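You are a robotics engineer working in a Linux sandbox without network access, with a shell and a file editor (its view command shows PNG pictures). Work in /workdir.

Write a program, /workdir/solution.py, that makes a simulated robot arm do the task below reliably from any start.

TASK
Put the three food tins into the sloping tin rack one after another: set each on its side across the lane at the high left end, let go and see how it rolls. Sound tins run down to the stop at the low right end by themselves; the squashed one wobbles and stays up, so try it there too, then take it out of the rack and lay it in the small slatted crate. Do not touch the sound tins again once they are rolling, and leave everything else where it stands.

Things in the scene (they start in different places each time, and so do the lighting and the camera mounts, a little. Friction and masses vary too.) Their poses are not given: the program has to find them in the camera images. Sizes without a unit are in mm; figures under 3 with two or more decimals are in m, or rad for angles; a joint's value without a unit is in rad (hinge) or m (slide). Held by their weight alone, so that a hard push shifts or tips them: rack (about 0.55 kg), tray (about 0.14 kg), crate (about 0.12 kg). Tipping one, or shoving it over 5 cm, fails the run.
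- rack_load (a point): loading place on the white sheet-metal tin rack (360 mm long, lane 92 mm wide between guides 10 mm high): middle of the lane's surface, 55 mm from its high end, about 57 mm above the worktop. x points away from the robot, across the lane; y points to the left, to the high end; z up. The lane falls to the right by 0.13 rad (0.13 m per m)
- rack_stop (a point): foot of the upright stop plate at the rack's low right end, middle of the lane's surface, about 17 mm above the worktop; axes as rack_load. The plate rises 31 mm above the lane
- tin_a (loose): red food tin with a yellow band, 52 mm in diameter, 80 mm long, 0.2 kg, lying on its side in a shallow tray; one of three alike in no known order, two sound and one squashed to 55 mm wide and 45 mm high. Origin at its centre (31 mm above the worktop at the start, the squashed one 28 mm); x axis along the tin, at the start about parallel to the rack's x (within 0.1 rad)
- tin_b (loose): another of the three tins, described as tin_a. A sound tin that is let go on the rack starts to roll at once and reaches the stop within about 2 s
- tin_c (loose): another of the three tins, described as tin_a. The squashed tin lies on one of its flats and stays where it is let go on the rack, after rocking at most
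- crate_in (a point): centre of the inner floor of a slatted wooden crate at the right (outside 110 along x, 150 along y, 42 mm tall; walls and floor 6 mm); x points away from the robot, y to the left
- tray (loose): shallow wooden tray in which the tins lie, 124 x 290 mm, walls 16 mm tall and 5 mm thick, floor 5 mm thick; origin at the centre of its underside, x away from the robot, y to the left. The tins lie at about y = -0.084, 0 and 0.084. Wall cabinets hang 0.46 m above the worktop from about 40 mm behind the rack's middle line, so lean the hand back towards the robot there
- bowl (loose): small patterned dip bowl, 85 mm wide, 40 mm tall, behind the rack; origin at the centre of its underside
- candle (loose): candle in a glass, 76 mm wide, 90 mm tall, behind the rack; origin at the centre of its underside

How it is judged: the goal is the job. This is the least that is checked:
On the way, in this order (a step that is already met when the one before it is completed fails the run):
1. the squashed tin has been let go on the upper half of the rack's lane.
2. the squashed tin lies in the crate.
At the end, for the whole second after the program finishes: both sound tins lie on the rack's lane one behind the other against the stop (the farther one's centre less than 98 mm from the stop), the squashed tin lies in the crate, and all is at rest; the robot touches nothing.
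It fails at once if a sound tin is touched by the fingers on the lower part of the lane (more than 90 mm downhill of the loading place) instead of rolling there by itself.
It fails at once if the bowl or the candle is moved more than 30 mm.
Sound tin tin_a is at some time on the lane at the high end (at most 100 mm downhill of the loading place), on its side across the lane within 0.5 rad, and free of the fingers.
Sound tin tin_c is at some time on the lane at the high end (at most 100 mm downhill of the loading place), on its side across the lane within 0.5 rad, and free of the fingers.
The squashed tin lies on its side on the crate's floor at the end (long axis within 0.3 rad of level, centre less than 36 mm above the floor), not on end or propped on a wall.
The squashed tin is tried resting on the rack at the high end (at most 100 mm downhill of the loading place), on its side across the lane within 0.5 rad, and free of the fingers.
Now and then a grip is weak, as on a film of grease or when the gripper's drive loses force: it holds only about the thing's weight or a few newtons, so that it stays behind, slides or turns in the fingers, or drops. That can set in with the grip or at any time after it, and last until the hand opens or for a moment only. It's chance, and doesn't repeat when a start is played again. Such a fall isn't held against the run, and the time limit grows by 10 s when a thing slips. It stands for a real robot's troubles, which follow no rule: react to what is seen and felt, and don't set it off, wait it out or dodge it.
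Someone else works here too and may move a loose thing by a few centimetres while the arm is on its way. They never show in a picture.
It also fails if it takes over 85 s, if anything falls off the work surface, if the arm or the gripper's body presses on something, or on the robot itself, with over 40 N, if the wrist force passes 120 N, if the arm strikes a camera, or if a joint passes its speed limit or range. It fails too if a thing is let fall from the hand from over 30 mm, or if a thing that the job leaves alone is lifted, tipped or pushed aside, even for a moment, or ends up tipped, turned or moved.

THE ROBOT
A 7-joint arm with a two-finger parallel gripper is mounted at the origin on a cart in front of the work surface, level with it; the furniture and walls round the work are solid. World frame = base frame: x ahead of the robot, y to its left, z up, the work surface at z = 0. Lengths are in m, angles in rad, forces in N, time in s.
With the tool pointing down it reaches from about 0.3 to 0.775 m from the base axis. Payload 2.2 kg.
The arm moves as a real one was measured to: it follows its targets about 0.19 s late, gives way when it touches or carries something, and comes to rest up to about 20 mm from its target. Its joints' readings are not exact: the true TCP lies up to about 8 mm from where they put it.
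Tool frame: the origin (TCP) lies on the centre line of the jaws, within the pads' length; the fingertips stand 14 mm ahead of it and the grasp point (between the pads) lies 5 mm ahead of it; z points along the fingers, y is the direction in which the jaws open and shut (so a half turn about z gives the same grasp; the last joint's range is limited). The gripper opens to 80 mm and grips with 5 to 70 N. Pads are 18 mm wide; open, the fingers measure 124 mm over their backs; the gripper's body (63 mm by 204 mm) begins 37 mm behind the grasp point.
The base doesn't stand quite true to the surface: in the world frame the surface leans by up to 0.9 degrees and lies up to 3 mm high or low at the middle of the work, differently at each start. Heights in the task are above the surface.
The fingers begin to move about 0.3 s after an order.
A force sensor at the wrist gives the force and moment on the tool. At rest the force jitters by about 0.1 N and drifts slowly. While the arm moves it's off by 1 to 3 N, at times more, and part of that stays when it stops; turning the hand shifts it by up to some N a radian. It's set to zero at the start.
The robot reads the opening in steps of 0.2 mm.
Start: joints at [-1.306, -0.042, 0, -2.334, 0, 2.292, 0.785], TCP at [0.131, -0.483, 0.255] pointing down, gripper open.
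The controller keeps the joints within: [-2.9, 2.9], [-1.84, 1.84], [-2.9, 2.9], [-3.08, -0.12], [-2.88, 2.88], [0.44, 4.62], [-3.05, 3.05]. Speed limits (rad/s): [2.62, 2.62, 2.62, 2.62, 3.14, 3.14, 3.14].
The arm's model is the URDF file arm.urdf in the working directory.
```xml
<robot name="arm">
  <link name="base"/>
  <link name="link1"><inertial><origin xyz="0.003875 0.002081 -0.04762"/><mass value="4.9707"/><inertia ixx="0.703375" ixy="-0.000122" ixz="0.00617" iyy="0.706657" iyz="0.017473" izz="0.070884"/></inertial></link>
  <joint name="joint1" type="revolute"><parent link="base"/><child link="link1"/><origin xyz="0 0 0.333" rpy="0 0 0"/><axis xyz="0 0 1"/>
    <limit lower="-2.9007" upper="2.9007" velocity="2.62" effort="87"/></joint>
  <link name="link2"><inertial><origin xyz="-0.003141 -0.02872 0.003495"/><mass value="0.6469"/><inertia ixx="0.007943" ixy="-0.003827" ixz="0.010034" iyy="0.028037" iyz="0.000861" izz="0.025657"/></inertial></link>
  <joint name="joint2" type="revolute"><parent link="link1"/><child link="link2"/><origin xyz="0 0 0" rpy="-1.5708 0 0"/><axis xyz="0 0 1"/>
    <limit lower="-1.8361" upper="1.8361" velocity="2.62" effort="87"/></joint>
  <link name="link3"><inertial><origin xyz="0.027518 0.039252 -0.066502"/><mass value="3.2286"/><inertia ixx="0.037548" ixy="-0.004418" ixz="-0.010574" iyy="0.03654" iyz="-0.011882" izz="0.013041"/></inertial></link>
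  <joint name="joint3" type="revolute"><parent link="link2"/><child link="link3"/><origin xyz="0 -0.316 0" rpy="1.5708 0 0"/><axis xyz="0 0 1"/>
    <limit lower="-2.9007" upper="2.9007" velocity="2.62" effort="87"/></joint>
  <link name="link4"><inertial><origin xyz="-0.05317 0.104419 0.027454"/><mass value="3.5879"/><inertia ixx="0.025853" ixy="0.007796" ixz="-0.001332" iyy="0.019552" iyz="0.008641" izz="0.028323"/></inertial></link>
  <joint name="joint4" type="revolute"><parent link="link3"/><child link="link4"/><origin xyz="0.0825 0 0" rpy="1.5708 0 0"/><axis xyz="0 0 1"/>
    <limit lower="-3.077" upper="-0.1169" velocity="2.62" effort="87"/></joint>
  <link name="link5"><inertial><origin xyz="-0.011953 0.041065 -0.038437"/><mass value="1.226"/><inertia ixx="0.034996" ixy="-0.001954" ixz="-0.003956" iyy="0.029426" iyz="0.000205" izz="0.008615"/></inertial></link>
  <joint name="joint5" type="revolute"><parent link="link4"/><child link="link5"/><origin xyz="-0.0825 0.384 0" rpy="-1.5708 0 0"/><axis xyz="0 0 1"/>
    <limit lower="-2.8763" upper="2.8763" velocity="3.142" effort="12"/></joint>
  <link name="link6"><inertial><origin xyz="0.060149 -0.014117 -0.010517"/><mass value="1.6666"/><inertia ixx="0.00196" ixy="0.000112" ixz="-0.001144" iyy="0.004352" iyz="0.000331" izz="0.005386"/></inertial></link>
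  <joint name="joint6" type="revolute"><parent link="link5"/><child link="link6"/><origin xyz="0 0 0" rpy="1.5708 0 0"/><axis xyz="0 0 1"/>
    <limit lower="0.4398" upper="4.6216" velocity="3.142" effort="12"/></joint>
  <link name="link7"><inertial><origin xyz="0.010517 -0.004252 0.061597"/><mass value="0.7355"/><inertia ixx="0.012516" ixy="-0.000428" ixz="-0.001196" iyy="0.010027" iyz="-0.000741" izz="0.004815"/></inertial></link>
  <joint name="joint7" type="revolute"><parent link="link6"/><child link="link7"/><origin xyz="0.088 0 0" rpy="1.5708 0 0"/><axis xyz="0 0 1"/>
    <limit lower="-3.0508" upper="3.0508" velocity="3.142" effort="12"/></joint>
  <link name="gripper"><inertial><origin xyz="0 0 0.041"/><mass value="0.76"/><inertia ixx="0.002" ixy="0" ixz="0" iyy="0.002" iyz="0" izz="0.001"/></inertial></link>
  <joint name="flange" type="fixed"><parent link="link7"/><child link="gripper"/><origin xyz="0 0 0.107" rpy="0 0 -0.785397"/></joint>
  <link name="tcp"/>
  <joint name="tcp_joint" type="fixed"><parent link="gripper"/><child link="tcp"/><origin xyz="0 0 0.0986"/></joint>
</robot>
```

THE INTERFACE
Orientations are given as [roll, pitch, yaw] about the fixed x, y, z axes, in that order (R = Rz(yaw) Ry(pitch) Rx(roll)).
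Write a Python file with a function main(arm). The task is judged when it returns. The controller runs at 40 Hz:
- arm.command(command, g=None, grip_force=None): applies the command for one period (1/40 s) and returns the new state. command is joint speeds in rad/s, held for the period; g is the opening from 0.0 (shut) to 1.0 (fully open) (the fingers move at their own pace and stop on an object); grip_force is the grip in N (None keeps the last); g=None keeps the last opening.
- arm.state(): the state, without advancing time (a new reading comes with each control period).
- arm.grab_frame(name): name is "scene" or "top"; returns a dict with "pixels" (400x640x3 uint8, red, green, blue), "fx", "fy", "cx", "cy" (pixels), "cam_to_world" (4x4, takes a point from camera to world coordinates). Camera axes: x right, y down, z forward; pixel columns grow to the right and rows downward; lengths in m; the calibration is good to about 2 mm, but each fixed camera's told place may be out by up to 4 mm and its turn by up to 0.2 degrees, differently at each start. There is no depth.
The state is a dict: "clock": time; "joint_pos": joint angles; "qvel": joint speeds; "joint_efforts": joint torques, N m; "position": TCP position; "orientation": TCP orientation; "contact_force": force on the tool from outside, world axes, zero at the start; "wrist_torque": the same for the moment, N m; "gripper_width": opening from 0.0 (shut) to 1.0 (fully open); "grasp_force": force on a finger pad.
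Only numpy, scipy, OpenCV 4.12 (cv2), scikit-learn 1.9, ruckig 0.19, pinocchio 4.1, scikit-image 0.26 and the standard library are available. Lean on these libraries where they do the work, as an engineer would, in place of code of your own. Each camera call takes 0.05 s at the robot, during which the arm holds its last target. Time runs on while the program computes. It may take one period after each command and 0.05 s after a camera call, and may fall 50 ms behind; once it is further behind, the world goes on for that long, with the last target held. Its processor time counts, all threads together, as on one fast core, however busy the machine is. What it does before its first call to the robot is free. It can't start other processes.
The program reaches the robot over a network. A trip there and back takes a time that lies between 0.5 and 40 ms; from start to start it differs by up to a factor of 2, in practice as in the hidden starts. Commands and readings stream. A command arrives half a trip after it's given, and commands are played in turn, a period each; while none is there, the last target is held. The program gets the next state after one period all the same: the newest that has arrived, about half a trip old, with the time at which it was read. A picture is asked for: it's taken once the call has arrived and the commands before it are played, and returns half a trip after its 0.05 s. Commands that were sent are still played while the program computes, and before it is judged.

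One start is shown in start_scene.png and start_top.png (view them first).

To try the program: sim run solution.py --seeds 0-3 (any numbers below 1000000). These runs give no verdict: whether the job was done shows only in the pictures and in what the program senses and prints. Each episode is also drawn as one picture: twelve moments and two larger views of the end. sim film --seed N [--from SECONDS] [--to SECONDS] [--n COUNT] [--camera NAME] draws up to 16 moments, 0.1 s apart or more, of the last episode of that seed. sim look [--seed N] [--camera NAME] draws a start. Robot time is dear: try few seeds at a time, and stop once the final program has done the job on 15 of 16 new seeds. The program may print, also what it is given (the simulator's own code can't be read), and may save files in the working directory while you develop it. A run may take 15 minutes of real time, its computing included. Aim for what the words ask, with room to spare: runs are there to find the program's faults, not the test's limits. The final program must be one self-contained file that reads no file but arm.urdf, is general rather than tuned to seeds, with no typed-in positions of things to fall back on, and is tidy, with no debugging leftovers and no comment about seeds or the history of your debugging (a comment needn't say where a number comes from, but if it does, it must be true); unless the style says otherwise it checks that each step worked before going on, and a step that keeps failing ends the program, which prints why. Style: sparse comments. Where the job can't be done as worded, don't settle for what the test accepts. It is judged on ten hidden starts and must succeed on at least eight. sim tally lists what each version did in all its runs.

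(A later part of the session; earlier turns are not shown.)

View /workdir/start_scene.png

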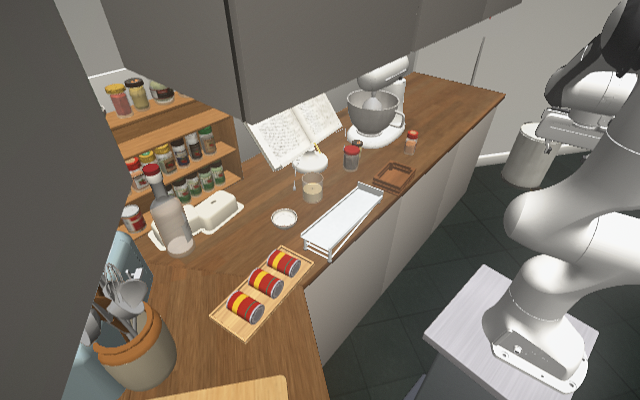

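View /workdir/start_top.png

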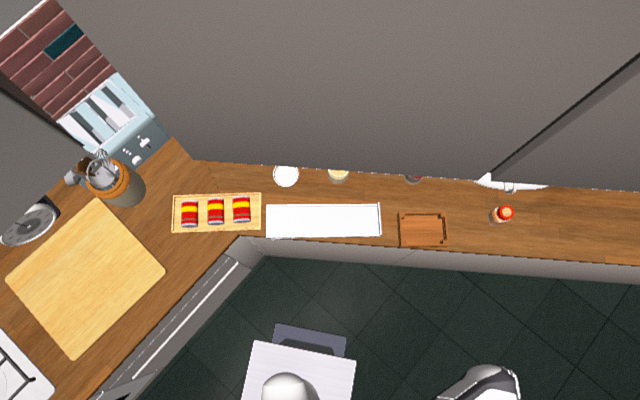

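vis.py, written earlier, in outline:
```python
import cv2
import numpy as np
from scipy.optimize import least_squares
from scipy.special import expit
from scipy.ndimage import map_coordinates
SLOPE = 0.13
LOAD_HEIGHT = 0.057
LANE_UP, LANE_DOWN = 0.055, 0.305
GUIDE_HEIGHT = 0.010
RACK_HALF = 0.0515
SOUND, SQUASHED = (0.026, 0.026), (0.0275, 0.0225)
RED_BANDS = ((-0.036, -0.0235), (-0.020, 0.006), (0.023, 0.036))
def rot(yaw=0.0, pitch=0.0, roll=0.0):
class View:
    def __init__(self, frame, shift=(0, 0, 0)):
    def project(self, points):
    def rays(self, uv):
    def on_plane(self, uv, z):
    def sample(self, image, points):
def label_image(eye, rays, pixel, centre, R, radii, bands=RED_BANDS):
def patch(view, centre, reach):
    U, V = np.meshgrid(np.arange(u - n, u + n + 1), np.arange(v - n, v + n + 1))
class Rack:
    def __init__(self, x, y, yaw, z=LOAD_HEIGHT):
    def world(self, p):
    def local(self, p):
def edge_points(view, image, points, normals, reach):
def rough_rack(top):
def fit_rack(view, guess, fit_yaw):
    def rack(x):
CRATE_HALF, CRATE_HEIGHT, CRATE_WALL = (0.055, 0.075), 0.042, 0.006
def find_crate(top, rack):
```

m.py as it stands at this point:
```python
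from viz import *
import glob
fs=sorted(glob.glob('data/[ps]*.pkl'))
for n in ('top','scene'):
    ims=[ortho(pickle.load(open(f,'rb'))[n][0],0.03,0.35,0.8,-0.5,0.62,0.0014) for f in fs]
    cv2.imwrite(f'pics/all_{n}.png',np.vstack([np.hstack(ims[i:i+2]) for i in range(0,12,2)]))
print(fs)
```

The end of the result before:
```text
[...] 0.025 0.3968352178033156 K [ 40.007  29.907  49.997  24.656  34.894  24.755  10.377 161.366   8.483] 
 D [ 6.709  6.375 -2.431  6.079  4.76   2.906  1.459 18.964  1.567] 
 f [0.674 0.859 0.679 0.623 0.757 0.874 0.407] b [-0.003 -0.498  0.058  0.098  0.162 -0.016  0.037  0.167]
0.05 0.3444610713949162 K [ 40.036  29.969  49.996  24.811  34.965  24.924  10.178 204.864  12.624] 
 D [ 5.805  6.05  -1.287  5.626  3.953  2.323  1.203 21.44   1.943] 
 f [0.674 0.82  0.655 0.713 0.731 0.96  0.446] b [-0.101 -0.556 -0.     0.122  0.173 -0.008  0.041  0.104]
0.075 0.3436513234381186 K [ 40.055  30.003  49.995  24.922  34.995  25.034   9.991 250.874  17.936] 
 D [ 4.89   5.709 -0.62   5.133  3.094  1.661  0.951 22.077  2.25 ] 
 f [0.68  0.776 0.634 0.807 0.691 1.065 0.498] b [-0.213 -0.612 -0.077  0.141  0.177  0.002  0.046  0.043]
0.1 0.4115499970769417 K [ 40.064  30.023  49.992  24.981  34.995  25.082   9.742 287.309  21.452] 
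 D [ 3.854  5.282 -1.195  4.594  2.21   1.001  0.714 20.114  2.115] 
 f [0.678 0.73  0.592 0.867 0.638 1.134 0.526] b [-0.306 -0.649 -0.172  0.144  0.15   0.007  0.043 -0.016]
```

```bash
cd /workdir; cat > plant.py <<'E'
import numpy as np,pinocchio as pin
m=pin.buildModelFromUrdf('arm.urdf'); D=m.createData(); fid=m.getFrameId('tcp')
X0=np.r_[40,30,50,25,35,25,10,400,15,4,6,5,5,3,2,1,37,2,.68,.9,.65,.75,.73,.9,.45,0,-.5,0,.1,.1,0,0,.1,.05]
def advance(x,q,v,sfun,t,load=0.):
    h=.025/3
    J=pin.computeFrameJacobian(m,D,q,fid,pin.LOCAL_WORLD_ALIGNED); G1=J[:3].T@J[:3];G2=J[3:].T@J[3:]
    K=np.diag(x[:7])+x[7]*G1+x[8]*G2; Dm=np.diag(x[9:16])+x[16]*G1+x[17]*G2
    M=pin.crba(m,D,q); M=np.triu(M)+np.triu(M,1).T+np.eye(7)*abs(x[32])
    for i in range(3):
        t+=h; b=M@v+h*(K@(sfun(t-x[33])-q)-x[25:32]-J[2]*load); w=v
        for _ in range(4): w=np.linalg.solve(M+h*(Dm+np.diag(abs(x[18:25])/np.maximum(abs(w),.003 if _==0 else .0005))),b)
        v=w;q=q+h*v
    return q,v
if __name__=='__main__':
    import pickle
    from scipy.optimize import least_squares
    from scipy.interpolate import interp1d
    from multiprocessing import Pool
    np.set_printoptions(precision=3,suppress=True,linewidth=200)
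    F,L=pickle.load(open('data/e1.pkl','rb')); t=L[:,0]; tt=np.arange(t[0],t[-1],.025)
    Q=interp1d(t,L[:,15:22],axis=0)(tt); fine=np.arange(-1,30,.001); S=interp1d(t,L[:,8:15],axis=0,bounds_error=False,fill_value=(L[0,8:15],L[-1,8:15]))(fine)
    def sf(t): k=(t+1)*1000; i=int(k); return S[i]+(k-i)*(S[i+1]-S[i])
    ok=~((tt>9.5)&(tt<11))&~((tt>15.5)&(tt<16.8))&~((tt>22.2)&(tt<23.7))
    def res(x):
        q=Q[0];v=np.zeros(7);o=[]
        for i,t in enumerate(tt):
            if not ok[i]: q=Q[i];v=(Q[i+1]-Q[i-1])/.05
            o.append(q-Q[i]); q,v=advance(x,q,v,sf,t,2. if 16.5<t<22.3 else 0)
        return np.r_[np.ravel(o)*1000,(x-X0)/sc*3]
    sc=np.maximum(abs(X0)*.3,.1); sc[33]=.03
    P=Pool(4)
    def jac(x):
        r=P.map(res,[x]+[x+np.eye(len(x))[i]*sc[i]*.02 for i in range(len(x))]); return ((np.array(r[1:])-r[0]).T/(sc*.02))
    print(res(X0)[:-34].reshape(-1,7).std(0))
    r=least_squares(res,X0,jac,x_scale=sc,max_nfev=14); print(r.x,r.fun[:-34].reshape(-1,7).std(0)); np.save('data/plant.npy',r.x)
E
OMP_NUM_THREADS=1 python3 plant.py
```

```text
[10.773 11.492  3.512 11.622  3.975  5.704  6.376]
[ 46.07   27.504  39.013  23.84   64.402  46.771  18.152 305.255  17.126   6.085   5.242   2.346   5.339   6.66    4.438   1.953  30.757   2.654   0.838   1.17    0.677   0.966   1.425   1.442
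   0.702  -0.026  -0.714   0.071   0.066   0.253  -0.042   0.096   0.125   0.067] [1.288 2.329 1.303 2.492 1.046 1.864 1.055]
```

```bash
cd /workdir; cat > tune.py <<'E'
from vis import *
exec(open('mot.py').read())
import plant,sys,itertools
from multiprocessing import Pool
XP=np.load('data/plant.npy')
class Fake:
    def __init__(s,x,lat):
        s.x=x;s.q=np.array([-1.306,-.0374,0,-2.334,0,2.292,.785]);s.v=np.zeros(7);s.t=0;s.S=[s.q.copy()];s.lat=lat;s.rng=np.random.default_rng(0)
    def state(s):
        pin.framesForwardKinematics(plant.m,plant.D,s.q);T=plant.D.oMf[plant.fid]
        return dict(clock=s.t,joint_pos=s.q+s.rng.normal(0,3e-5,7),position=T.translation.copy(),orientation=pin.rpy.matrixToRpy(T.rotation),qvel=s.v)
    def command(s,v,g,f):
        s.S.append(s.S[-1]+v*DT)
        def sf(t):
            k=max(t-s.lat,0)/DT;i=min(int(k),len(s.S)-2);return s.S[i]+(k-i)*(s.S[i+1]-s.S[i])
        s.q,s.v=plant.advance(s.x,s.q,s.v,sf,s.t,s.load);s.t+=DT;return s.state()
    load=0
KQ=np.array([46,28,39,24,64,47,18.]);DQ=np.array([6,5.2,2.4,5.3,6.7,4.4,2]);FR=np.array([.84,1.17,.68,.97,1.42,1.44,.7])
class R2(Robot):
    def step(s,pose=None):
        eps,ff,ki,n,lead,kp=s.P
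        q0=s.q
        if pose is not None: s.pose=pose;s.q=s.solve(pose)
        v=(s.q-q0)/DT; a=(v-s.v)/DT; s.v=v
        s.past=s.past[1:]+[s.q]; err=s.past[-n]-s.state['joint_pos']
        J=pin.computeFrameJacobian(s.model,s.data,s.q,s.tcp,pin.LOCAL_WORLD_ALIGNED)
        K=np.diag(KQ)+J.T@(np.repeat([305,17],3)[:,None]*J); D=np.diag(DQ)+J.T@(np.repeat([31,2.6],3)[:,None]*J)
        s.trim+=ki*DT*np.clip(err,-.004,.004)
        tau=D@v+pin.crba(s.model,s.data,s.q)@a+ff*FR*np.clip((err+lead*v)/eps,-1,1)
        want=s.q+s.trim+kp*err+np.linalg.solve(K,tau)
        u=np.clip((want-s.sent)/DT,-2,2); s.sent+=u*DT; s.state=s.arm.command(u,0,0)
        s.log.append((s.measured()-s.pose)*1000)
def trial(a):
    P,k=a; rng=np.random.default_rng(k); x=XP.copy()
    if k: x[18:25]*=rng.uniform(.75,1.25,7); x[25:32]+=rng.normal(0,.15,7)*[0,2,1,1,.5,.5,.3]
    arm=Fake(x,[0,.02,-.005,.01][k]); r=R2(arm); r.P=P; r.v=np.zeros(7); ends=[];lat=[]
    for g,T,vert in [([.42,-.15,.2,0,.12,0],1.6,0),([.53,.12,.1,.2,.12,0],1.4,0),([.53,.12,.075,.2,.12,0],1.2,1),([.53,.12,.11,.2,.12,0],.6,1),([.5,.46,.1,.35,.12,0],1.4,0),([.5,.46,.035,.35,.12,0],1.,1),([.5,.46,.12,.35,.12,0],.9,2),([.53,.12,.11,.2,.12,.13],1.4,0),([.533,.12,.11,.2,.12,.13],.3,0),([.533,.12,.085,.2,.12,.13],1.3,1),([.58,-.3,.11,.2,.12,0],1.6,0),([.58,-.3,.035,.2,.12,0],1.3,1)]:
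        if vert==2: arm.load=2
        i=len(r.log); r.move(g,T); r.wait(.5); e=np.array(r.log[i:])
        ends.append(np.r_[np.linalg.norm(e[-1,:3]),np.linalg.norm(e[-1,3:])])
        if vert: lat.append(np.linalg.norm(e[:,:2],axis=1).max())
    return np.r_[np.mean(ends[1:],0),np.max(ends[1:],0),np.mean(lat),np.max(lat)]
if __name__=='__main__':
    np.set_printoptions(precision=2,suppress=True,linewidth=200)
    G=list(itertools.product((.001,.002,.004),(.7,.9,1.1),(1,3),(4,5),(.2,),(0,.5)))
    R=np.array(Pool(4).map(trial,[(P,k) for P in G for k in range(4)])).reshape(len(G),4,-1).mean(1)
    for i in np.argsort(R[:,0]+R[:,4]*.5)[:20]: print(G[i],R[i])
E
OMP_NUM_THREADS=1 python3 tune.py
```

```text
(0.001, 0.9, 3, 5, 0.2, 0.5) [0.65 0.97 1.43 3.18 1.28 1.7 ]
(0.001, 0.9, 3, 4, 0.2, 0.5) [0.71 0.99 1.55 2.13 1.17 1.9 ]
(0.001, 1.1, 3, 5, 0.2, 0.5) [0.7  1.84 1.43 4.17 1.28 1.93]
(0.002, 1.1, 3, 5, 0.2, 0.5) [0.81 1.84 1.62 4.13 1.25 2.23]
(0.001, 0.9, 1, 4, 0.2, 0.5) [0.92 1.27 2.2  3.24 1.12 1.59]
(0.002, 0.9, 3, 5, 0.2, 0.5) [0.79 1.2  1.5  3.65 1.4  1.78]
(0.002, 0.9, 3, 4, 0.2, 0.5) [0.85 1.27 1.72 2.87 1.3  2.02]
(0.002, 1.1, 3, 4, 0.2, 0.5) [0.84 1.78 1.78 3.71 1.33 2.33]
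(0.002, 1.1, 1, 5, 0.2, 0.5) [0.89 2.22 1.7  4.25 1.23 1.8 ]
(0.001, 1.1, 1, 5, 0.2, 0.5) [0.88 2.81 1.83 5.14 1.28 1.83]
(0.002, 1.1, 1, 4, 0.2, 0.5) [0.93 2.27 2.34 4.47 1.22 1.84]
(0.001, 0.9, 1, 5, 0.2, 0.5) [0.92 1.33 1.89 3.22 1.24 1.55]
(0.004, 1.1, 3, 4, 0.2, 0.5) [0.85 1.81 2.   4.2  1.5  2.61]
(0.002, 0.9, 1, 4, 0.2, 0.5) [1.02 1.52 2.21 3.54 1.2  1.64]
(0.001, 1.1, 3, 4, 0.2, 0.5) [0.92 2.45 2.11 4.2  1.43 2.37]
(0.001, 1.1, 1, 4, 0.2, 0) [0.96 2.18 2.76 5.09 1.37 2.42]
(0.001, 1.1, 1, 4, 0.2, 0.5) [1.04 2.57 2.15 4.77 1.32 1.93]
(0.001, 1.1, 3, 4, 0.2, 0) [0.91 1.7  2.2  3.35 1.59 3.  ]
(0.002, 0.9, 1, 5, 0.2, 0.5) [1.05 1.51 1.99 3.54 1.33 1.63]
(0.002, 1.1, 3, 4, 0.2, 0) [0.99 1.69 2.45 4.15 1.55 3.03]
```

```bash
cd /workdir; cat > solution.py <<'E'
"""Try three tins on the sloping rack and lay the one that does not roll in the crate.

A hand pose is [x, y, z, yaw, lean, roll] of the grasp point. Positive lean takes the wrist
back towards the robot; positive roll raises the left end of the gripper's body.
"""
from dataclasses import dataclass, replace

import cv2
import numpy as np
import pinocchio as pin
from scipy.optimize import least_squares, linear_sum_assignment
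from scipy.special import expit

DT = 1 / 40
UP = np.array([0.0, 0.0, 1.0])

SLOPE = 0.13
LOAD_HEIGHT = 0.057
LANE_UP, LANE_DOWN = 0.055, 0.305
LANE_HALF, RACK_HALF = 0.046, 0.0515
GUIDE_HEIGHT, STOP_HEIGHT = 0.010, 0.031
HIGH_END = 0.07
CRATE_HALF = np.array([0.055, 0.075])
CRATE_HEIGHT, CRATE_WALL = 0.042, 0.006
TRAY_FLOOR = 0.005

TIN_HALF = 0.040
ROUND, SQUASHED = np.array([0.026, 0.026]), np.array([0.0275, 0.0225])
LABEL_INSET = 0.0006
RED_BANDS = ((-0.0345, -0.0245), (-0.0197, 0.003), (0.0212, 0.0345))

GRASP_POINT = 0.005
FINGERTIP, FINGER_THICKNESS = 0.009, 0.013
PALM, BODY_HALF = 0.037, np.array([0.0315, 0.102])
FULL_OPENING = 0.080
GRIP_FORCE = 45.0
LEAN = 0.10
GRIP_ABOVE_AXIS = 0.002
CARRY_HEIGHT = 0.120
MAX_TRIES = 5

# Joint servo model: stiffness and damping per joint and at the tool, and dry friction.
JOINT_K, TOOL_K = np.array([46, 28, 39, 24, 64, 47, 18.0]), np.repeat([305, 17.0], 3)
JOINT_D, TOOL_D = np.array([6, 5.2, 2.4, 5.3, 6.7, 4.4, 2]), np.repeat([31, 2.6], 3)
FRICTION = np.array([0.76, 1.05, 0.61, 0.87, 1.28, 1.30, 0.63])
DELAY_STEPS = 4


class GiveUp(Exception):
    """The job cannot go on."""


class Retry(Exception):
    """A step went wrong; look again and repeat it."""


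def rot(yaw=0.0, pitch=0.0, roll=0.0):
    return pin.rpy.rpyToMatrix(float(roll), float(pitch), float(yaw))


def half_turn(angle):
    return (angle + np.pi / 2) % np.pi - np.pi / 2


def hand_axes(pose):
    """Hand axes with z pointing from the fingers to the wrist."""
    return rot(pose[3], -pose[4], pose[5])


def at_height(pose, z):
    return np.r_[pose[:2], z, pose[3:]]


@dataclass
class Rack:
    load: np.ndarray
    yaw: float

    def world(self, p):
        return self.load + np.asarray(p) @ rot(self.yaw, 0, SLOPE).T

    def local(self, p):
        return (p - self.load) @ rot(self.yaw, 0, SLOPE)

    def covers(self, p):
        x, y, _ = self.local(p)
        return abs(x) < RACK_HALF and -LANE_DOWN < y < LANE_UP

    def outline(self):
        h = LANE_HALF
        lines = [((s * h, LANE_UP, GUIDE_HEIGHT), (s * h, -LANE_DOWN, GUIDE_HEIGHT)) for s in (-1, 1)]
        lines += [((-h, LANE_UP, 0), (h, LANE_UP, 0)),
                  ((-h, -LANE_DOWN, STOP_HEIGHT), (h, -LANE_DOWN, STOP_HEIGHT))]
        return self.world(np.vstack([np.linspace(a, b, 60) for a, b in lines]))


@dataclass
class Crate:
    floor: np.ndarray
    yaw: float

    def local(self, p):
        return (p - self.floor) @ rot(self.yaw)

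    def covers(self, p):
        return bool(np.all(np.abs(self.local(p)[:2]) < CRATE_HALF))

    def holds(self, tin):
        corners = np.array([[x, y, 0] for x in (-TIN_HALF, TIN_HALF) for y in (-0.015, 0.015)])
        inside = np.abs(self.local(tin.centre + corners @ rot(tin.yaw).T)[:, :2])
        return bool(np.all(inside < CRATE_HALF - CRATE_WALL + 0.003))

    def outline(self):
        corners = np.array([[1, 1], [1, -1], [-1, -1], [-1, 1], [1, 1]]) * CRATE_HALF
        rim = np.vstack([np.linspace(a, b, 20) for a, b in zip(corners, corners[1:])])
        return self.floor + np.c_[rim, np.full(len(rim), CRATE_HEIGHT - CRATE_WALL)] @ rot(self.yaw).T


@dataclass
class Tin:
    centre: np.ndarray
    yaw: float
    pitch: float = 0.0
    roll: float = 0.0
    squash: float = 0.0
    misfit: float = 0.0

    @property
    def axes(self):
        return rot(self.yaw, self.pitch, self.roll)

    @property
    def radii(self):
        return ROUND + self.squash * (SQUASHED - ROUND)

    def adjusted(self, d):
        """Moved along, across and up, turned in yaw and pitch, and squashed by d."""
        return replace(self, centre=self.centre + rot(self.yaw) @ d[:3], yaw=self.yaw + d[3],
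                       pitch=self.pitch + d[4], squash=self.squash + d[5])

    def outline(self):
        x, a = np.meshgrid(np.linspace(-TIN_HALF, TIN_HALF, 9), np.linspace(0, np.pi, 9))
        points = np.stack([x, self.radii[0] * np.cos(a), self.radii[1] * np.sin(a)], -1)
        return self.centre + points.reshape(-1, 3) @ self.axes.T


class View:
    """One picture, its camera, and the arm as it stood in it."""

    def __init__(self, frame, shift, hand, limbs):
        pose = np.asarray(frame["cam_to_world"], float)
        self.R, self.eye = pose[:3, :3], pose[:3, 3] + shift
        self.f = np.array([frame["fx"], frame["fy"]])
        self.c = np.array([frame["cx"], frame["cy"]])
        self.hand, self.limbs = hand, limbs
        self.rgb = np.asarray(frame["pixels"], np.float32)
        r, g, _ = cv2.split(self.rgb)
        self.red = np.clip(((r - g) / (r + g + 1) - 0.24) / 0.26, 0, 1)

    def project(self, points):
        p = (points - self.eye) @ self.R
        return p[..., :2] / p[..., 2:] * self.f + self.c

    def rays(self, uv):
        return np.c_[(uv - self.c) / self.f, np.ones(len(uv))] @ self.R.T

    def on_plane(self, uv, z):
        d = self.rays(uv)
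        return self.eye + d * ((z - self.eye[2]) / d[:, 2:])

    def sample(self, image, points):
        uv = self.project(points).astype(np.float32)
        return cv2.remap(image, uv[..., 0], uv[..., 1], cv2.INTER_LINEAR)

    def hidden(self, rays):
        """Which rays meet the gripper or the arm."""
        d = rays / np.linalg.norm(rays, axis=1, keepdims=True)
        hit = np.zeros(len(d), bool)
        for centre, radius in self.limbs:
            c = centre - self.eye
            hit |= c @ c - (d @ c) ** 2 < radius ** 2
        axes = hand_axes(self.hand)
        o, d = (self.eye - self.hand[:3]) @ axes, d @ axes + 1e-12
        for half, low, high in ((BODY_HALF, PALM, 0.13), ((0.012, 0.062), 0.022, PALM)):
            a, b = (np.r_[np.negative(half), low] - o) / d, (np.r_[half, high] - o) / d
            hit |= np.minimum(a, b).max(1) < np.maximum(a, b).min(1)
        return hit


def edge_points(view, image, points, normals, reach):
    """The first steep fall of the image met on crossing each projected edge point outwards."""
    uv = view.project(points)
    n = (view.project(points + 0.001 * np.cross(normals, UP)) - uv)[:, ::-1] * [1, -1]
    n *= np.sign(np.sum(n * (view.project(points + 0.001 * normals) - uv), 1))[:, None]
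    n /= np.linalg.norm(n, axis=1, keepdims=True)
    s = np.arange(-reach, reach + 0.01, 0.25)
    line = (uv[:, None] + s[:, None] * n[:, None]).astype(np.float32)
    profile = cv2.remap(image, line[..., 0], line[..., 1], cv2.INTER_LINEAR)
    fall, s = np.maximum(profile[:, :-4] - profile[:, 4:], 0), s[2:-2]
    first = s[(fall >= 0.55 * fall.max(1, keepdims=True)).argmax(1)] + 0.5
    w = fall ** 2 * (np.abs(s - first[:, None]) <= 1.25) + 1e-9
    return uv + (w @ s / w.sum(1))[:, None] * n, n, fall.max(1) > 15


def fit_rack(view, guess, from_above):
    """Refine the rack on its edges; the oblique camera keeps the guess's yaw."""
    h = RACK_HALF
    edges = [((h, 0.04, GUIDE_HEIGHT), (h, -0.2, GUIDE_HEIGHT), (1, 0, 0)),
             ((-h, 0.01, -0.005), (-h, -0.2 if from_above else -0.07, -0.005), (-1, 0, 0)),
             ((-0.03, LANE_UP, -0.003), (0.03, LANE_UP, -0.003), (0, 1, 0))]
    points = np.vstack([np.linspace(a, b, 30) for a, b, _ in edges])
    normals = np.repeat([n for _, _, n in edges], 30, 0) @ rot(guess.yaw).T
    image = view.rgb[..., 2] - (0 if from_above else view.rgb[..., 0])

    def rack(x):
        return Rack(np.r_[x[:2], guess.load[2]], x[2] if from_above else guess.yaw)

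    x = np.r_[guess.load[:2], guess.yaw][:3 if from_above else 2]
    for reach in (7, 3):
        uv, n, found = edge_points(view, image, rack(x).world(points), normals, reach)
        fit = least_squares(lambda y: np.sum((uv - view.project(rack(y).world(points))) * n, 1) * found,
                            x, loss="cauchy", f_scale=0.4, x_scale=0.001)
        x = fit.x
    on_edge = ((np.abs(fit.fun) < 0.7) & found).reshape(len(edges), -1).mean(1)
    return rack(x) if on_edge.min() > 0.55 else None


def find_rack(top, worktop):
    white = ((top.rgb.min(2) > 165) & (np.ptp(top.rgb, axis=2) < 45)).astype(np.uint8)
    white = cv2.morphologyEx(white, cv2.MORPH_OPEN, np.ones((5, 5)))
    for contour in cv2.findContours(white, cv2.RETR_EXTERNAL, cv2.CHAIN_APPROX_SIMPLE)[0]:
        p = top.on_plane(contour[:, 0].astype(float), worktop + LOAD_HEIGHT)[:, :2]
        centre, size, angle = cv2.minAreaRect(p.astype(np.float32))
        if 0.2 < max(size) < 0.39 and 0.08 < min(size) < 0.125:
            yaw = half_turn(2 * np.radians(angle)) / 2
            load = np.r_[centre, worktop + LOAD_HEIGHT] + rot(yaw)[:, 1] * (max(size) / 2 - LANE_UP)
            rack = fit_rack(top, Rack(load, yaw), True)
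            if rack:
                return rack
    return None


def find_crate(top, rack, worktop):
    """Match the crate's rim, a warmer brown than its surroundings, beyond the rack's stop."""
    step = 0.00125
    origin = np.r_[rack.world([0, -LANE_DOWN, 0])[:2], worktop + CRATE_HEIGHT]
    X, Y = np.meshgrid(np.arange(-0.14, 0.14, step), np.arange(-0.29, 0.02, step), indexing="ij")
    warmth = np.log(np.maximum(top.rgb[..., 0] - 0.5 * top.rgb[..., 2], 20))
    nx, ny = np.rint(CRATE_HALF / step).astype(int) + 3
    x, y = np.mgrid[-nx:nx + 1, -ny:ny + 1] * step
    depth = np.minimum(CRATE_HALF[0] - np.abs(x), CRATE_HALF[1] - np.abs(y))
    rim, outside = (depth > 0.0005) & (depth < CRATE_WALL - 0.0005), depth < -0.0005
    kernel = (rim / rim.sum() - outside / outside.sum()).astype(np.float32)
    best, crate = 0.16, None
    for yaw in rack.yaw + np.arange(-0.3, 0.301, 0.025):
        grid = origin + np.stack([X, Y, 0 * X], -1) @ rot(yaw).T
        plan = top.sample(warmth, grid)
        usual = np.median(plan[::4, ::4])
        score = cv2.matchTemplate(np.clip(plan, usual - 0.15, usual + 0.3), kernel, cv2.TM_CCORR)
        i, j = np.unravel_index(score.argmax(), score.shape)
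        if score[i, j] > best:
            best, crate = score[i, j], Crate(grid[i + nx, j + ny] - (CRATE_HEIGHT - CRATE_WALL) * UP, yaw)
    return crate


def spot_tins(top, rack, z):
    """Pixel and yaw of up to three tin labels anywhere on the worktop around the rack."""
    step, n = 0.003, 17
    X, Y = np.meshgrid(np.arange(-0.4, 0.25, step), np.arange(-0.7, 0.6, step), indexing="ij")
    grid = np.stack([X + rack.load[0], Y + rack.load[1], 0 * X + z], -1)
    plan = top.sample(top.red, grid)
    x, y = np.mgrid[-n:n + 1, -n:n + 1] * step
    yaws = np.linspace(-np.pi, np.pi, 32, endpoint=False)
    scores = []
    for yaw in yaws:
        along, across = x * np.cos(yaw) + y * np.sin(yaw), np.abs(y * np.cos(yaw) - x * np.sin(yaw))
        red = sum((along > a) & (along < b) for a, b in RED_BANDS) * (across < ROUND[0])
        kernel = (2.0 * red - 1) * ((np.abs(along) < TIN_HALF) & (across < ROUND[0] + 0.006)) / red.sum()
        scores.append(cv2.matchTemplate(plan, kernel.astype(np.float32), cv2.TM_CCORR))
    scores = np.array(scores)
    score, grid = scores.max(0), grid[n:-n, n:-n]
    spots = []
    while len(spots) < 3 and score.max() > 0.5:
        i, j = np.unravel_index(score.argmax(), score.shape)
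        spots.append((top.project(grid[i, j]), yaws[scores[:, i, j].argmax()]))
        score[np.linalg.norm(grid - grid[i, j], axis=-1) < 0.043] = 0
    return spots


def draw_label(eye, rays, tin, blur, bands=RED_BANDS, grow=-LABEL_INSET):
    """How much of the label's red each ray meets."""
    radii, axes = tin.radii + grow, tin.axes
    scale = np.r_[1, 1 / radii]
    o, d = (eye - tin.centre) @ axes * scale, rays @ axes * scale
    dd = d[:, 1] ** 2 + d[:, 2] ** 2
    t = -(d[:, 1:] @ o[1:]) / dd
    miss2 = np.maximum(o[1:] @ o[1:] - t * t * dd, 0)
    along = o[0] + d[:, 0] * (t - np.sqrt(np.maximum(1 - miss2, 0.01) / dd))
    red = sum(expit((along - a) / blur) - expit((along - b) / blur) for a, b in bands)
    return red * expit((1 - np.sqrt(miss2)) * radii[1] / blur)


def fit_tin(views, guess, spread, start=np.zeros(6)):
    """Fit the drawn label to the pictures, with a prior of the given spread about the guess."""
    spread = np.asarray(spread)
    x = start / spread
    for margin, softness in ((0.008, 0.8), (0.004, 0.33)):
        tin, patches = guess.adjusted(x * spread), []
        for view in views:
            pixel = (tin.centre - view.eye) @ view.R[:, 2] / view.f[0]
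            n = int(0.06 / pixel)
            uv = np.mgrid[-n:n + 1, -n:n + 1].reshape(2, -1).T + np.rint(view.project(tin.centre)).astype(int)
            uv = uv[np.all((uv >= 0) & (uv < view.red.shape[::-1]), 1)]
            rays = view.rays(uv)
            near = draw_label(view.eye, rays, tin, pixel, [(-TIN_HALF - margin, TIN_HALF + margin)], margin) > 0.3
            near[near] = ~view.hidden(rays[near])
            patches.append((view.eye, rays[near], pixel * softness, view.red[uv[near, 1], uv[near, 0]]))

        def residual(y):
            trial = guess.adjusted(y * spread)
            return np.concatenate([draw_label(eye, rays, trial, blur) - seen
                                   for eye, rays, blur, seen in patches] + [0.4 * y])

        fit = least_squares(residual, x, loss="soft_l1", f_scale=0.3, max_nfev=12, ftol=1e-3)
        x = fit.x
    red_seen = sum(patch[3].sum() for patch in patches)
    misfit = np.sum(fit.fun[:-6] ** 2) / red_seen if red_seen > 25 else np.inf
    return replace(guess.adjusted(x * spread), misfit=misfit)


class Robot:
    """Cartesian motion with friction compensation, and the gripper."""

    def __init__(self, arm):
        self.arm = arm
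        self.model = pin.buildModelFromUrdf("arm.urdf")
        self.data = self.model.createData()
        self.tcp = self.model.getFrameId("tcp")
        self.state = arm.state()
        self.sent = np.array(self.state["joint_pos"], float)
        self.trim = np.zeros(7)
        self.opening = FULL_OPENING
        self.held_width = None
        self.halt()

    @property
    def width(self):
        return self.state["gripper_width"] * FULL_OPENING

    @property
    def force(self):
        return np.asarray(self.state["contact_force"])

    def measured(self):
        roll, pitch, yaw = self.state["orientation"]
        point = self.state["position"] + GRASP_POINT * rot(yaw, pitch, roll)[:, 2]
        return np.r_[point, yaw, -pitch, roll % (2 * np.pi) - np.pi]

    def limbs(self):
        """Spheres that cover the forearm and the wrist."""
        pin.forwardKinematics(self.model, self.data, np.asarray(self.state["joint_pos"], float))
        forearm, wrist = self.data.oMi[5], self.data.oMi[7]
        spheres = [(forearm.act(np.array([0, 0.07, z])), 0.055) for z in (0, -0.05, -0.1, -0.15)]
        spheres += [(forearm.act(np.array([0, 0, z])), 0.065) for z in (0, -0.2, -0.26, -0.32, -0.38)]
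        return spheres + [(wrist.act(np.array([0, 0, z])), 0.055) for z in (-0.04, 0, 0.04, 0.08)]

    def halt(self):
        """Take the place where the arm is as its goal."""
        self.pose, self.q = self.measured(), np.array(self.state["joint_pos"], float)
        self.speed, self.past = np.zeros(7), [self.q] * DELAY_STEPS

    def jacobian(self, q):
        return pin.computeFrameJacobian(self.model, self.data, q, self.tcp, pin.LOCAL_WORLD_ALIGNED)

    def solve(self, pose):
        R = hand_axes(pose) @ rot(roll=np.pi)
        p, q = pose[:3] - GRASP_POINT * R[:, 2], self.q.copy()
        for _ in range(2):
            J = np.vstack([self.jacobian(q), np.eye(7)[2]])
            now = pin.updateFramePlacement(self.model, self.data, self.tcp)
            q += np.linalg.solve(J, np.r_[p - now.translation, pin.log3(R @ now.rotation.T), 0])
        if np.any(q < self.model.lowerPositionLimit + 0.08) or np.any(q > self.model.upperPositionLimit - 0.08):
            raise GiveUp("the pose needed is out of the joints' range")
        return q

    def step(self, pose):
        q = self.solve(pose)
        speed = (q - self.q) / DT
        acceleration = np.clip((speed - self.speed) / DT, -6, 6)
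        self.pose, self.q, self.speed, self.past = pose, q, speed, self.past[1:] + [q]
        error = self.past[0] - self.state["joint_pos"]
        self.trim = np.clip(self.trim + 3 * DT * np.clip(error, -0.004, 0.004), -0.03, 0.03)
        J = self.jacobian(q)
        stiffness = np.diag(JOINT_K) + J.T @ (TOOL_K[:, None] * J)
        damping = np.diag(JOINT_D) + J.T @ (TOOL_D[:, None] * J)
        torque = (damping @ speed + pin.crba(self.model, self.data, q) @ acceleration
                  + FRICTION * np.clip((error + 0.2 * speed) / 0.001, -1, 1))
        target = q + self.trim + 0.5 * error + np.linalg.solve(stiffness, torque)
        command = np.clip((target - self.sent) / DT, -1.8, 1.8)
        self.sent += command * DT
        self.state = self.arm.command(command, self.opening / FULL_OPENING, GRIP_FORCE)
        if self.held_width and self.width < self.held_width - 0.012:
            self.held_width = None
            raise Retry("the tin slipped out of the fingers")

    def wait(self, seconds):
        for _ in range(round(seconds / DT)):
            self.step(self.pose)

    def move(self, *goals, speed=0.45, guard=15.0):
        """Blend minimum-jerk legs through the goals; stop and return False on meeting resistance."""
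        start, base = self.pose, self.force
        legs = np.diff(np.vstack([start, *goals]), axis=0)
        length = np.linalg.norm(legs[:, :3], axis=1)
        turn = np.abs(legs[:, 3:]).max(1)
        spans = np.max([np.sqrt(4.5 * length), 1.875 * length / speed, np.sqrt(1.5 * turn), 1.3 * turn], 0) + 0.1
        begins = np.r_[0, np.cumsum(spans[:-1] - 0.4 * np.minimum(spans[:-1], spans[1:]))]
        for t in np.arange(DT, begins[-1] + spans[-1] + DT, DT):
            s = np.clip((t - begins) / spans, 0, 1)
            self.step(start + (s ** 3 * (10 - 15 * s + 6 * s * s)) @ legs)
            if np.linalg.norm(self.force - base) > guard:
                self.halt()
                return False
        return True

    def go(self, *goals):
        if not self.move(*goals):
            raise Retry("the hand met something on its way")

    def settle(self):
        self.wait(0.15)
        for _ in range(24):
            if np.linalg.norm((self.measured() - self.pose)[:3]) < 0.0012:
                return
            self.step(self.pose)

    def feel_down(self, lowest):
        """Creep down; return the height at which something bears the hand, or None."""
        forces, speed = [self.force[2]], 0.0
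        while self.pose[2] > lowest:
            speed = min(speed + 0.003, 0.02)
            self.step(at_height(self.pose, self.pose[2] - speed * DT))
            forces.append(self.force[2])
            if min(forces[-2:]) - np.median(forces[:10]) > 3.0:
                self.halt()
                return self.pose[2]
        return None

    def set_fingers(self, opening):
        """Move the fingers and wait until they have arrived or stopped on something."""
        self.opening, self.held_width = opening, None
        widths = []
        for i in range(70):
            self.step(self.pose)
            widths.append(self.width)
            if abs(self.width - opening) < 0.001 or (i > 18 and np.ptp(widths[-4:]) < 0.0003):
                return


class Job:
    def __init__(self, arm):
        self.arm, self.robot = arm, Robot(arm)
        self.shift = {"top": np.zeros(3), "scene": np.zeros(3)}
        self.worktop = 0.0
        self.rack = self.crate = self.handled = self.odd = None
        self.tins = []

    def look(self, name):
        return View(self.arm.grab_frame(name), self.shift[name], self.robot.measured(), self.robot.limbs())

    def lane_pose(self, height, down=0.0):
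        return np.r_[self.rack.world([0, -down, height]), self.rack.yaw, LEAN, SLOPE]

    def raised(self, pose):
        return at_height(pose, max(pose[2], self.worktop + CARRY_HEIGHT))

    def park_pose(self):
        """In front of the rack, out of both cameras' way."""
        return np.r_[self.rack.world([-0.17, -0.09, 0])[:2], self.worktop + 0.16, self.rack.yaw, LEAN, 0]

    def calibrate(self):
        """Tie both cameras and the arm's heights to the rack's loading place."""
        for _ in range(MAX_TRIES):
            from_top = find_rack(self.look("top"), self.worktop)
            from_side = from_top and fit_rack(self.look("scene"), from_top, False)
            if from_side:
                break
        else:
            raise GiveUp("the rack is not to be seen")
        self.rack = Rack((from_top.load + from_side.load) / 2, from_top.yaw)
        robot = self.robot
        robot.opening = 0.0
        above = self.lane_pose(FINGERTIP + 0.02)
        robot.go(at_height(self.park_pose(), 0.2), self.raised(above), above)
        robot.settle()
        touch = robot.feel_down(above[2] - 0.04)
        if touch is None:
            raise GiveUp("the lane was not felt where it was seen")
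        self.worktop = touch - FINGERTIP * (1 + LEAN) - LOAD_HEIGHT
        self.rack = replace(self.rack, load=self.rack.load + self.worktop * UP)
        self.shift = {"top": self.rack.load - from_top.load, "scene": self.rack.load - from_side.load}
        robot.opening = FULL_OPENING

    def locate_furniture(self, top):
        self.rack = fit_rack(top, self.rack, True) or find_rack(top, self.worktop) or self.rack
        self.crate = find_crate(top, self.rack, self.worktop) or self.crate
        if self.crate is None:
            raise GiveUp("the crate is not to be seen")

    def locate_tin(self, top, scene, pixel, yaw):
        def centre(support):
            return top.on_plane(pixel[None], support + 0.046)[0] - 0.02 * UP

        tin = Tin(centre(self.worktop + TRAY_FLOOR), yaw, squash=0.4)
        if self.rack.covers(tin.centre):
            lane = self.rack.world(self.rack.local(tin.centre) * [1, 1, 0])[2]
            tin = replace(tin, centre=centre(lane), roll=SLOPE * np.cos(yaw - self.rack.yaw))
        if self.crate.covers(tin.centre) or self.on_lower_lane(tin):
            return fit_tin([top], tin, [0.01, 0.01, 0.0005, 0.2, 0.01, 0.5])
        tin = fit_tin([top], tin, [0.01, 0.01, 0.0005, 0.2, 0.01, 0.5])
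        spread = np.array([0.01, 0.01, 0.01, 0.2, 0.15, 0.7])
        best = fit_tin([top, scene], tin, spread)
        sight = (top.eye - tin.centre) @ rot(tin.yaw) / (top.eye - tin.centre)[2]
        for rise in (0.015, 0.03, 0.045):
            if best.misfit > 0.08:
                other = fit_tin([top, scene], tin, spread * 3, np.r_[rise * sight, 0, 0, 0])
                best = min(best, other, key=lambda t: t.misfit)
        return best

    def survey(self):
        """Stand back, wait until the tins are still, and find everything."""
        robot = self.robot
        robot.go(self.raised(robot.pose), self.park_pose())
        top = self.look("top")
        for _ in range(20):
            robot.wait(0.2)
            before, top = top, self.look("top")
            if np.count_nonzero(cv2.blur(np.abs(top.red - before.red), (2, 2)) > 0.4) < 8:
                break
        self.locate_furniture(top)
        scene = self.look("scene")
        found = [self.locate_tin(top, scene, *spot) for spot in spot_tins(top, self.rack, self.worktop + 0.06)]
        if len(found) < 3:
            raise Retry(f"only {len(found)} of the tins can be seen")
        if self.tins:
            cost = [[np.linalg.norm(old.centre - new.centre) * (0.01 if i == self.handled else 1) for new in found]
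                    for i, old in enumerate(self.tins)]
            found = [found[j] for j in linear_sum_assignment(cost)[1]]
        self.tins = found

    def on_lower_lane(self, tin):
        return self.rack.covers(tin.centre) and self.rack.local(tin.centre)[1] < -HIGH_END

    def seated(self, tin):
        """Whether the tin lies across the lane, between the guides, at the high end."""
        x, y, z = self.rack.local(tin.centre)
        return (abs(x) < 0.009 and -HIGH_END < y < LANE_UP - 0.01 and z < ROUND[1] + 0.003
                and abs(half_turn(tin.yaw - self.rack.yaw)) < 0.3 and abs(tin.pitch) < 0.08)

    def plan_grasp(self, i):
        """The hand's pose and opening for tin i, and the room that leaves under the gripper's body."""
        tin = self.tins[i]
        others = np.vstack([t.outline() for j, t in enumerate(self.tins) if j != i])
        obstacles = np.vstack([others, self.rack.outline(), self.crate.outline()])
        yaw = self.rack.yaw + half_turn(tin.yaw - self.rack.yaw)
        sense = np.cos(yaw - tin.yaw)
        lean = np.clip(LEAN - sense * tin.pitch * (abs(tin.pitch) > 0.06), -0.1, 0.45)
        options = []
        for roll in np.arange(-0.24, 0.241, 0.02):
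            for rise in (GRIP_ABOVE_AXIS, GRIP_ABOVE_AXIS + 0.002):
                pose = np.r_[tin.centre + rise * UP, yaw, lean, sense * tin.roll + roll]
                p = (obstacles - pose[:3]) @ hand_axes(pose)
                under = np.all(np.abs(p[:, :2]) < BODY_HALF + 0.006, 1)
                room = PALM - p[under, 2].max(initial=0)
                options.append((min(room, 0.008) - 0.01 * abs(roll) - 0.5 * rise, room, pose))
        _, room, pose = max(options, key=lambda option: option[0])
        p = (others - tin.centre) @ rot(yaw)
        gap = np.abs(p[np.abs(p[:, 0]) < 0.02, 1]).min(initial=1) - tin.radii[0]
        spare = np.clip((gap - FINGER_THICKNESS) / 2, 0.005, 0.012)
        return pose, min(2 * (tin.radii[0] + spare), FULL_OPENING), room

    def pick(self, i):
        """Lift tin i; return it as it lies in the hand's axes."""
        robot, tin = self.robot, self.tins[i]
        pose, robot.opening, _ = self.plan_grasp(i)
        self.handled = i
        hover = at_height(pose, max(pose[2] + 0.06, self.worktop + CARRY_HEIGHT))
        robot.go(at_height(hover, hover[2] + 0.01))
        if not self.on_lower_lane(tin) and not self.crate.covers(tin.centre):
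            again = fit_tin([self.look("scene")], tin, [0.01, 0.01, 0.0003, 0.1, 0.01, 0.1])
            if np.linalg.norm(again.centre - tin.centre) > 0.004 or again.misfit > tin.misfit + 0.25:
                raise Retry("the tin is no longer where it was seen")
        if not (robot.move(at_height(pose, pose[2] + 0.035), guard=8) and robot.move(pose, speed=0.09, guard=6)):
            raise Retry("the hand met something above the tin")
        robot.settle()
        robot.set_fingers(0.0)
        if not 0.04 < robot.width < 0.06 or robot.state["grasp_force"] < 0.5 * GRIP_FORCE:
            raise Retry("the grip did not take")
        robot.held_width = robot.width
        hand = robot.measured()
        axes = hand_axes(hand)
        roll, pitch, yaw = pin.rpy.matrixToRpy(axes.T @ tin.axes)
        return replace(tin, centre=(tin.centre - hand[:3]) @ axes * [1, 0, 1],
                       yaw=yaw - half_turn(yaw), pitch=pitch, roll=roll)

    def inspect(self, held):
        """Correct the tin's place in the hand from the end of it that the oblique camera sees."""
        self.robot.settle()
        scene = self.look("scene")
        axes = hand_axes(scene.hand)
        roll, pitch, yaw = pin.rpy.matrixToRpy(axes @ held.axes)
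        guess = replace(held, centre=scene.hand[:3] + axes @ held.centre, yaw=yaw, pitch=pitch, roll=roll)
        spread = [0.01, 0.004, 0.0012, 0.01, 0.06, 0.05]
        seen = fit_tin([scene], guess, spread)
        for along, pitch in ((0, 0.25), (0, -0.25), (0.012, 0), (-0.012, 0), (0.024, 0), (-0.024, 0)):
            if seen.misfit > 0.1:
                other = fit_tin([scene], guess.adjusted(np.array([along, 0, 0, 0, pitch, 0])), spread)
                seen = min(seen, other, key=lambda t: t.misfit)
        if seen.misfit > 0.25:
            return held
        roll, pitch, _ = pin.rpy.matrixToRpy(axes.T @ seen.axes)
        return replace(held, centre=(seen.centre - scene.hand[:3]) @ axes * [1, 0, 1], roll=roll,
                       pitch=pitch if abs(pitch - held.pitch) > 0.08 else held.pitch)

    def pose_to_lay(self, held, place, yaw, slope):
        """The hand's pose that lays the held tin on a surface point."""
        sense = np.cos(held.yaw)
        pose = np.r_[0, 0, 0, yaw, np.clip(sense * held.pitch, -0.1, 0.45), slope - sense * held.roll]
        pose[:3] = place + rot(yaw, 0, slope)[:, 2] * held.radii[1] - hand_axes(pose) @ held.centre
        return pose

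    def set_down(self, pose, slack):
        """Lower the tin until it bears; return False if that is more than slack too high."""
        robot = self.robot
        if not robot.move(at_height(pose, pose[2] + slack + 0.008), speed=0.12, guard=5):
            return False
        robot.settle()
        touch = robot.feel_down(pose[2] - slack - 0.01)
        if touch is None:
            raise GiveUp("nothing bears the tin where it should be set down")
        return touch < pose[2] + slack

    def lay(self, held, target, slack):
        """Set the tin down at target() and let go, searching along its axis if an edge is in the way."""
        robot = self.robot
        for offset in (0, 0.005, -0.005, 0.01, -0.01):
            place, yaw, slope = target()
            pose = self.pose_to_lay(held, place + rot(yaw)[:, 0] * offset, yaw, slope)
            if np.linalg.norm(robot.pose[:2] - pose[:2]) > 0.02:
                robot.go(self.raised(robot.pose), self.raised(pose))
            elif offset:
                robot.go(at_height(pose, robot.pose[2]))
            if self.set_down(pose, slack):
                robot.set_fingers(robot.width + 0.014)
                robot.go(np.r_[robot.pose[:3] + 0.05 * hand_axes(robot.pose)[:, 2], robot.pose[3:]])
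                return
            robot.go(at_height(robot.pose, robot.pose[2] + 0.012))
        raise GiveUp("the tin keeps landing on an edge")

    def carry(self, i, target, slack):
        held = self.pick(i)
        robot = self.robot
        robot.go(self.raised(at_height(robot.pose, robot.pose[2] + 0.03)), self.raised(self.lane_pose(0.05)))
        self.lay(self.inspect(held), target, slack)

    def to_rack(self, i):
        self.carry(i, lambda: (self.rack.load, self.rack.yaw, SLOPE), 0.006)

    def to_crate(self, i):
        self.carry(i, lambda: (self.crate.floor, self.crate.yaw, 0.0), 0.014)

    def next_step(self):
        """Choose (action, tin) from what was last seen; None when no tin is left to move."""
        if self.odd is None and self.handled is not None:
            tin = self.tins[self.handled]
            if self.seated(tin) and tin.squash > 0.4:
                self.odd = self.handled
                print("this tin stays at the high end: it is the squashed one")
        if self.odd is not None and not self.crate.holds(self.tins[self.odd]):
            return self.to_crate, self.odd
        waiting = [i for i, tin in enumerate(self.tins) if i != self.odd and not self.on_lower_lane(tin)]
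        if not waiting:
            return None

        def urgency(i):
            tin = self.tins[i]
            return self.rack.covers(tin.centre), min(self.plan_grasp(i)[2], 0.006), tin.squash > 0.5, -tin.centre[1]

        return self.to_rack, max(waiting, key=urgency)

    def check_result(self):
        if self.odd is None:
            raise GiveUp("no tin stayed at the high end")
        for i, tin in enumerate(self.tins):
            if i != self.odd and self.rack.local(tin.centre)[1] > 0.095 - LANE_DOWN:
                raise GiveUp("a sound tin stopped short on the lane, where it may not be touched")

    def run(self):
        self.calibrate()
        tries, failed_looks = {}, 0
        while True:
            try:
                self.survey()
            except Retry as trouble:
                failed_looks += 1
                if failed_looks == MAX_TRIES:
                    raise
                print("looking again:", trouble)
                continue
            step = self.next_step()
            if step is None:
                return self.check_result()
            tries[step] = tries.get(step, 0) + 1
            action, i = step
            if tries[step] > MAX_TRIES:
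                raise GiveUp(f"{action.__name__} failed {MAX_TRIES} times for the same tin")
            try:
                action(i)
            except Retry as trouble:
                print("trying again:", trouble)
                if self.robot.held_width:
                    self.robot.feel_down(self.worktop)
                if self.robot.opening == 0:
                    self.robot.set_fingers(2 * SQUASHED[0] + 0.012)


def main(arm):
    try:
        Job(arm).run()
        print("done: two tins at the stop, the squashed one in the crate")
    except (GiveUp, Retry) as reason:
        print("stopped:", reason)
E
cat > off.py <<'E'
from solution import *
import solution as S,pickle,glob,time
np.set_printoptions(precision=1,suppress=True,linewidth=200)
def desc(t): return f"{t.centre*1000} yaw {t.yaw:.2f} p {t.pitch:.3f} sq {t.squash:.2f} mf {t.misfit:.3f}"
class A:
    def state(s): return s.st
    def grab_frame(s,n): return s.fr[n]
if __name__=='__main__':
  st=pickle.load(open('data/p0.pkl','rb'))['state']
  for f in sorted(glob.glob('data/[ps]*.pkl')):
    d=pickle.load(open(f,'rb')); a=A(); a.st=st; a.fr={n:d[n][0] for n in('top','scene')}
    j=Job(a); r=find_rack(j.look('top'),0); r2=fit_rack(j.look('scene'),r,False); j.rack=r; j.shift['scene']=r.load-r2.load
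    top,sc=j.look('top'),j.look('scene'); t=[time.process_time()]; j.locate_furniture(top); t.append(time.process_time())
    sp=spot_tins(top,r,.06); t.append(time.process_time()); j.tins=[j.locate_tin(top,sc,*s) for s in sp]; t.append(time.process_time())
    j.tins.sort(key=lambda t:t.centre[1])
    print(f,np.diff(t)*1000,j.crate.floor*1000,j.next_step()[1])
    for i,t in enumerate(j.tins): p,o,room=j.plan_grasp(i); print('   ',desc(t),'roll %.2f rise %.0f open %.0f room %.1f'%(p[5],(p[2]-t.centre[2])*1000,o*1000,room*1000))
E
OMP_NUM_THREADS=1 python3 off.py
```

```text
data/p0.pkl [71.2 44.2 97.9] [ 578.9 -308.     6. ] 2
    [533.7 292.8  29. ] yaw 0.43 p 0.001 sq -0.45 mf 0.054 roll -0.10 rise 4 open 67 room 2.0
    [512.2 370.9  29.9] yaw 0.32 p 0.004 sq -0.29 mf 0.051 roll -0.00 rise 2 open 66 room 9.0
    [502.9 454.1  28.2] yaw 0.29 p 0.010 sq 0.93 mf 0.047 roll -0.02 rise 2 open 70 room 8.6
data/p1.pkl [ 79.5  39.7 119.6] [ 588.4 -287.2    6. ] 0
    [546.7 303.1  30.7] yaw 0.27 p -0.012 sq 0.78 mf 0.052 roll 0.02 rise 2 open 76 room 8.2
    [529.9 389.8  33.9] yaw 0.32 p -0.020 sq -0.29 mf 0.057 roll 0.02 rise 2 open 68 room 9.1
    [500.6 467.   36.1] yaw 0.24 p -0.007 sq -0.11 mf 0.057 roll -0.00 rise 2 open 68 room 12.1
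data/s273885.pkl [ 65.5  28.4 103.7] [ 573.5 -286.5    6. ] 2
    [538.7 294.8  30.3] yaw 0.33 p 0.010 sq -0.22 mf 0.049 roll -0.08 rise 4 open 70 room 3.5
    [519.5 378.2  30.2] yaw 0.39 p 0.004 sq -0.18 mf 0.046 roll -0.00 rise 2 open 65 room 8.7
    [505.7 458.5  28. ] yaw 0.35 p 0.009 sq 0.90 mf 0.044 roll -0.02 rise 2 open 67 room 8.4
data/s278680.pkl [ 64.6  30.2 103.2] [ 577.4 -313.6    6. ] 1
    [530.5 309.3  28.3] yaw 0.23 p -0.014 sq 0.83 mf 0.056 roll -0.04 rise 4 open 69 room 4.8
    [513.1 387.7  31.1] yaw 0.24 p -0.019 sq -0.32 mf 0.048 roll -0.00 rise 2 open 66 room 9.9
    [498.9 469.2  31.3] yaw 0.40 p -0.022 sq -0.12 mf 0.047 roll -0.00 rise 2 open 68 room 8.7
data/s283923.pkl [ 76.   31.6 107.4] [ 579.3 -315.3    6. ] 2
    [538.1 284.4  30.7] yaw 0.42 p -0.024 sq -0.42 mf 0.044 roll -0.08 rise 4 open 71 room 2.8
    [516.3 366.3  31.2] yaw 0.30 p -0.020 sq -0.31 mf 0.043 roll -0.00 rise 2 open 70 room 9.6
    [492.3 449.4  29.5] yaw 0.30 p -0.013 sq 1.04 mf 0.046 roll -0.02 rise 2 open 75 room 9.5
data/s284993.pkl [ 78.8  28.8 110.7] [ 586.6 -294.9    6. ] 2
    [534.9 300.7  33.8] yaw 0.37 p -0.003 sq -0.21 mf 0.047 roll -0.00 rise 2 open 68 room 9.8
    [526.2 384.5  35.4] yaw 0.35 p -0.007 sq -0.10 mf 0.041 roll -0.00 rise 2 open 67 room 10.9
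    [499.2 463.1  34.9] yaw 0.26 p 0.001 sq 0.96 mf 0.042 roll -0.00 rise 2 open 71 room 9.2
data/s285647.pkl [ 79.4  29.6 109.1] [ 587.3 -317.8    6. ] 1
    [527.4 290.2  30.1] yaw 0.29 p -0.010 sq -0.35 mf 0.054 roll -0.12 rise 4 open 72 room 7.1
    [510.1 376.3  27.6] yaw 0.34 p -0.004 sq 0.80 mf 0.058 roll -0.00 rise 4 open 67 room 8.4
    [503.4 457.6  30.2] yaw 0.27 p -0.003 sq -0.22 mf 0.053 roll -0.00 rise 2 open 64 room 15.0
data/s287587.pkl [ 81.4  30.4 111.4] [ 590.2 -286.4    6. ] 0
    [526.1 296.1  27.7] yaw 0.36 p 0.011 sq 0.94 mf 0.045 roll 0.02 rise 2 open 69 room 9.4
    [514.3 378.4  30.7] yaw 0.37 p 0.003 sq -0.02 mf 0.042 roll -0.00 rise 2 open 67 room 10.4
    [497.  461.1  30.1] yaw 0.42 p 0.002 sq -0.20 mf 0.041 roll -0.00 rise 2 open 69 room 8.6
data/s295949.pkl [ 86.   30.9 229.7] [ 580.3 -288.9    6. ] 1
    [534.6 294.1  33.1] yaw 0.31 p -0.023 sq -0.21 mf 0.070 roll -0.10 rise 4 open 68 room 8.5
    [527.6 382.   32.5] yaw 0.40 p -0.032 sq 0.85 mf 0.080 roll 0.02 rise 4 open 66 room 8.3
    [497.6 456.8  37.7] yaw 0.22 p -0.016 sq -0.09 mf 0.076 roll -0.00 rise 2 open 64 room 19.8
data/s301626.pkl [ 88.8  33.1 217.8] [ 589.  -301.3    6. ] 2
    [533.3 292.   30.7] yaw 0.40 p -0.020 sq -0.47 mf 0.067 roll -0.04 rise 4 open 64 room 7.9
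    [514.8 368.2  30.6] yaw 0.35 p -0.021 sq -0.47 mf 0.063 roll -0.00 rise 2 open 63 room 8.2
    [503.1 452.4  29.1] yaw 0.34 p -0.024 sq 0.82 mf 0.082 roll -0.02 rise 2 open 72 room 8.3
data/s306030.pkl [70.2 29.7 98.8] [ 582.9 -326.9    6. ] 0
    [538.8 309.4  29.7] yaw 0.39 p -0.008 sq 0.71 mf 0.053 roll 0.04 rise 2 open 73 room 9.5
    [514.1 390.6  32.9] yaw 0.41 p -0.016 sq -0.37 mf 0.051 roll -0.00 rise 2 open 69 room 9.3
    [496.9 474.4  34.1] yaw 0.41 p -0.012 sq -0.22 mf 0.053 roll -0.00 rise 2 open 71 room 9.6
data/s317296.pkl [ 63.6  27.5 113.4] [ 580.4 -311.8    6. ] 2
    [539.3 302.4  28.6] yaw 0.26 p -0.005 sq -0.15 mf 0.041 roll -0.06 rise 4 open 71 room 8.0
    [529.  388.3  27.7] yaw 0.31 p -0.011 sq -0.15 mf 0.039 roll -0.00 rise 2 open 69 room 8.2
    [506.5 470.   24.5] yaw 0.37 p -0.015 sq 1.03 mf 0.045 roll -0.04 rise 2 open 73 room 9.2
```

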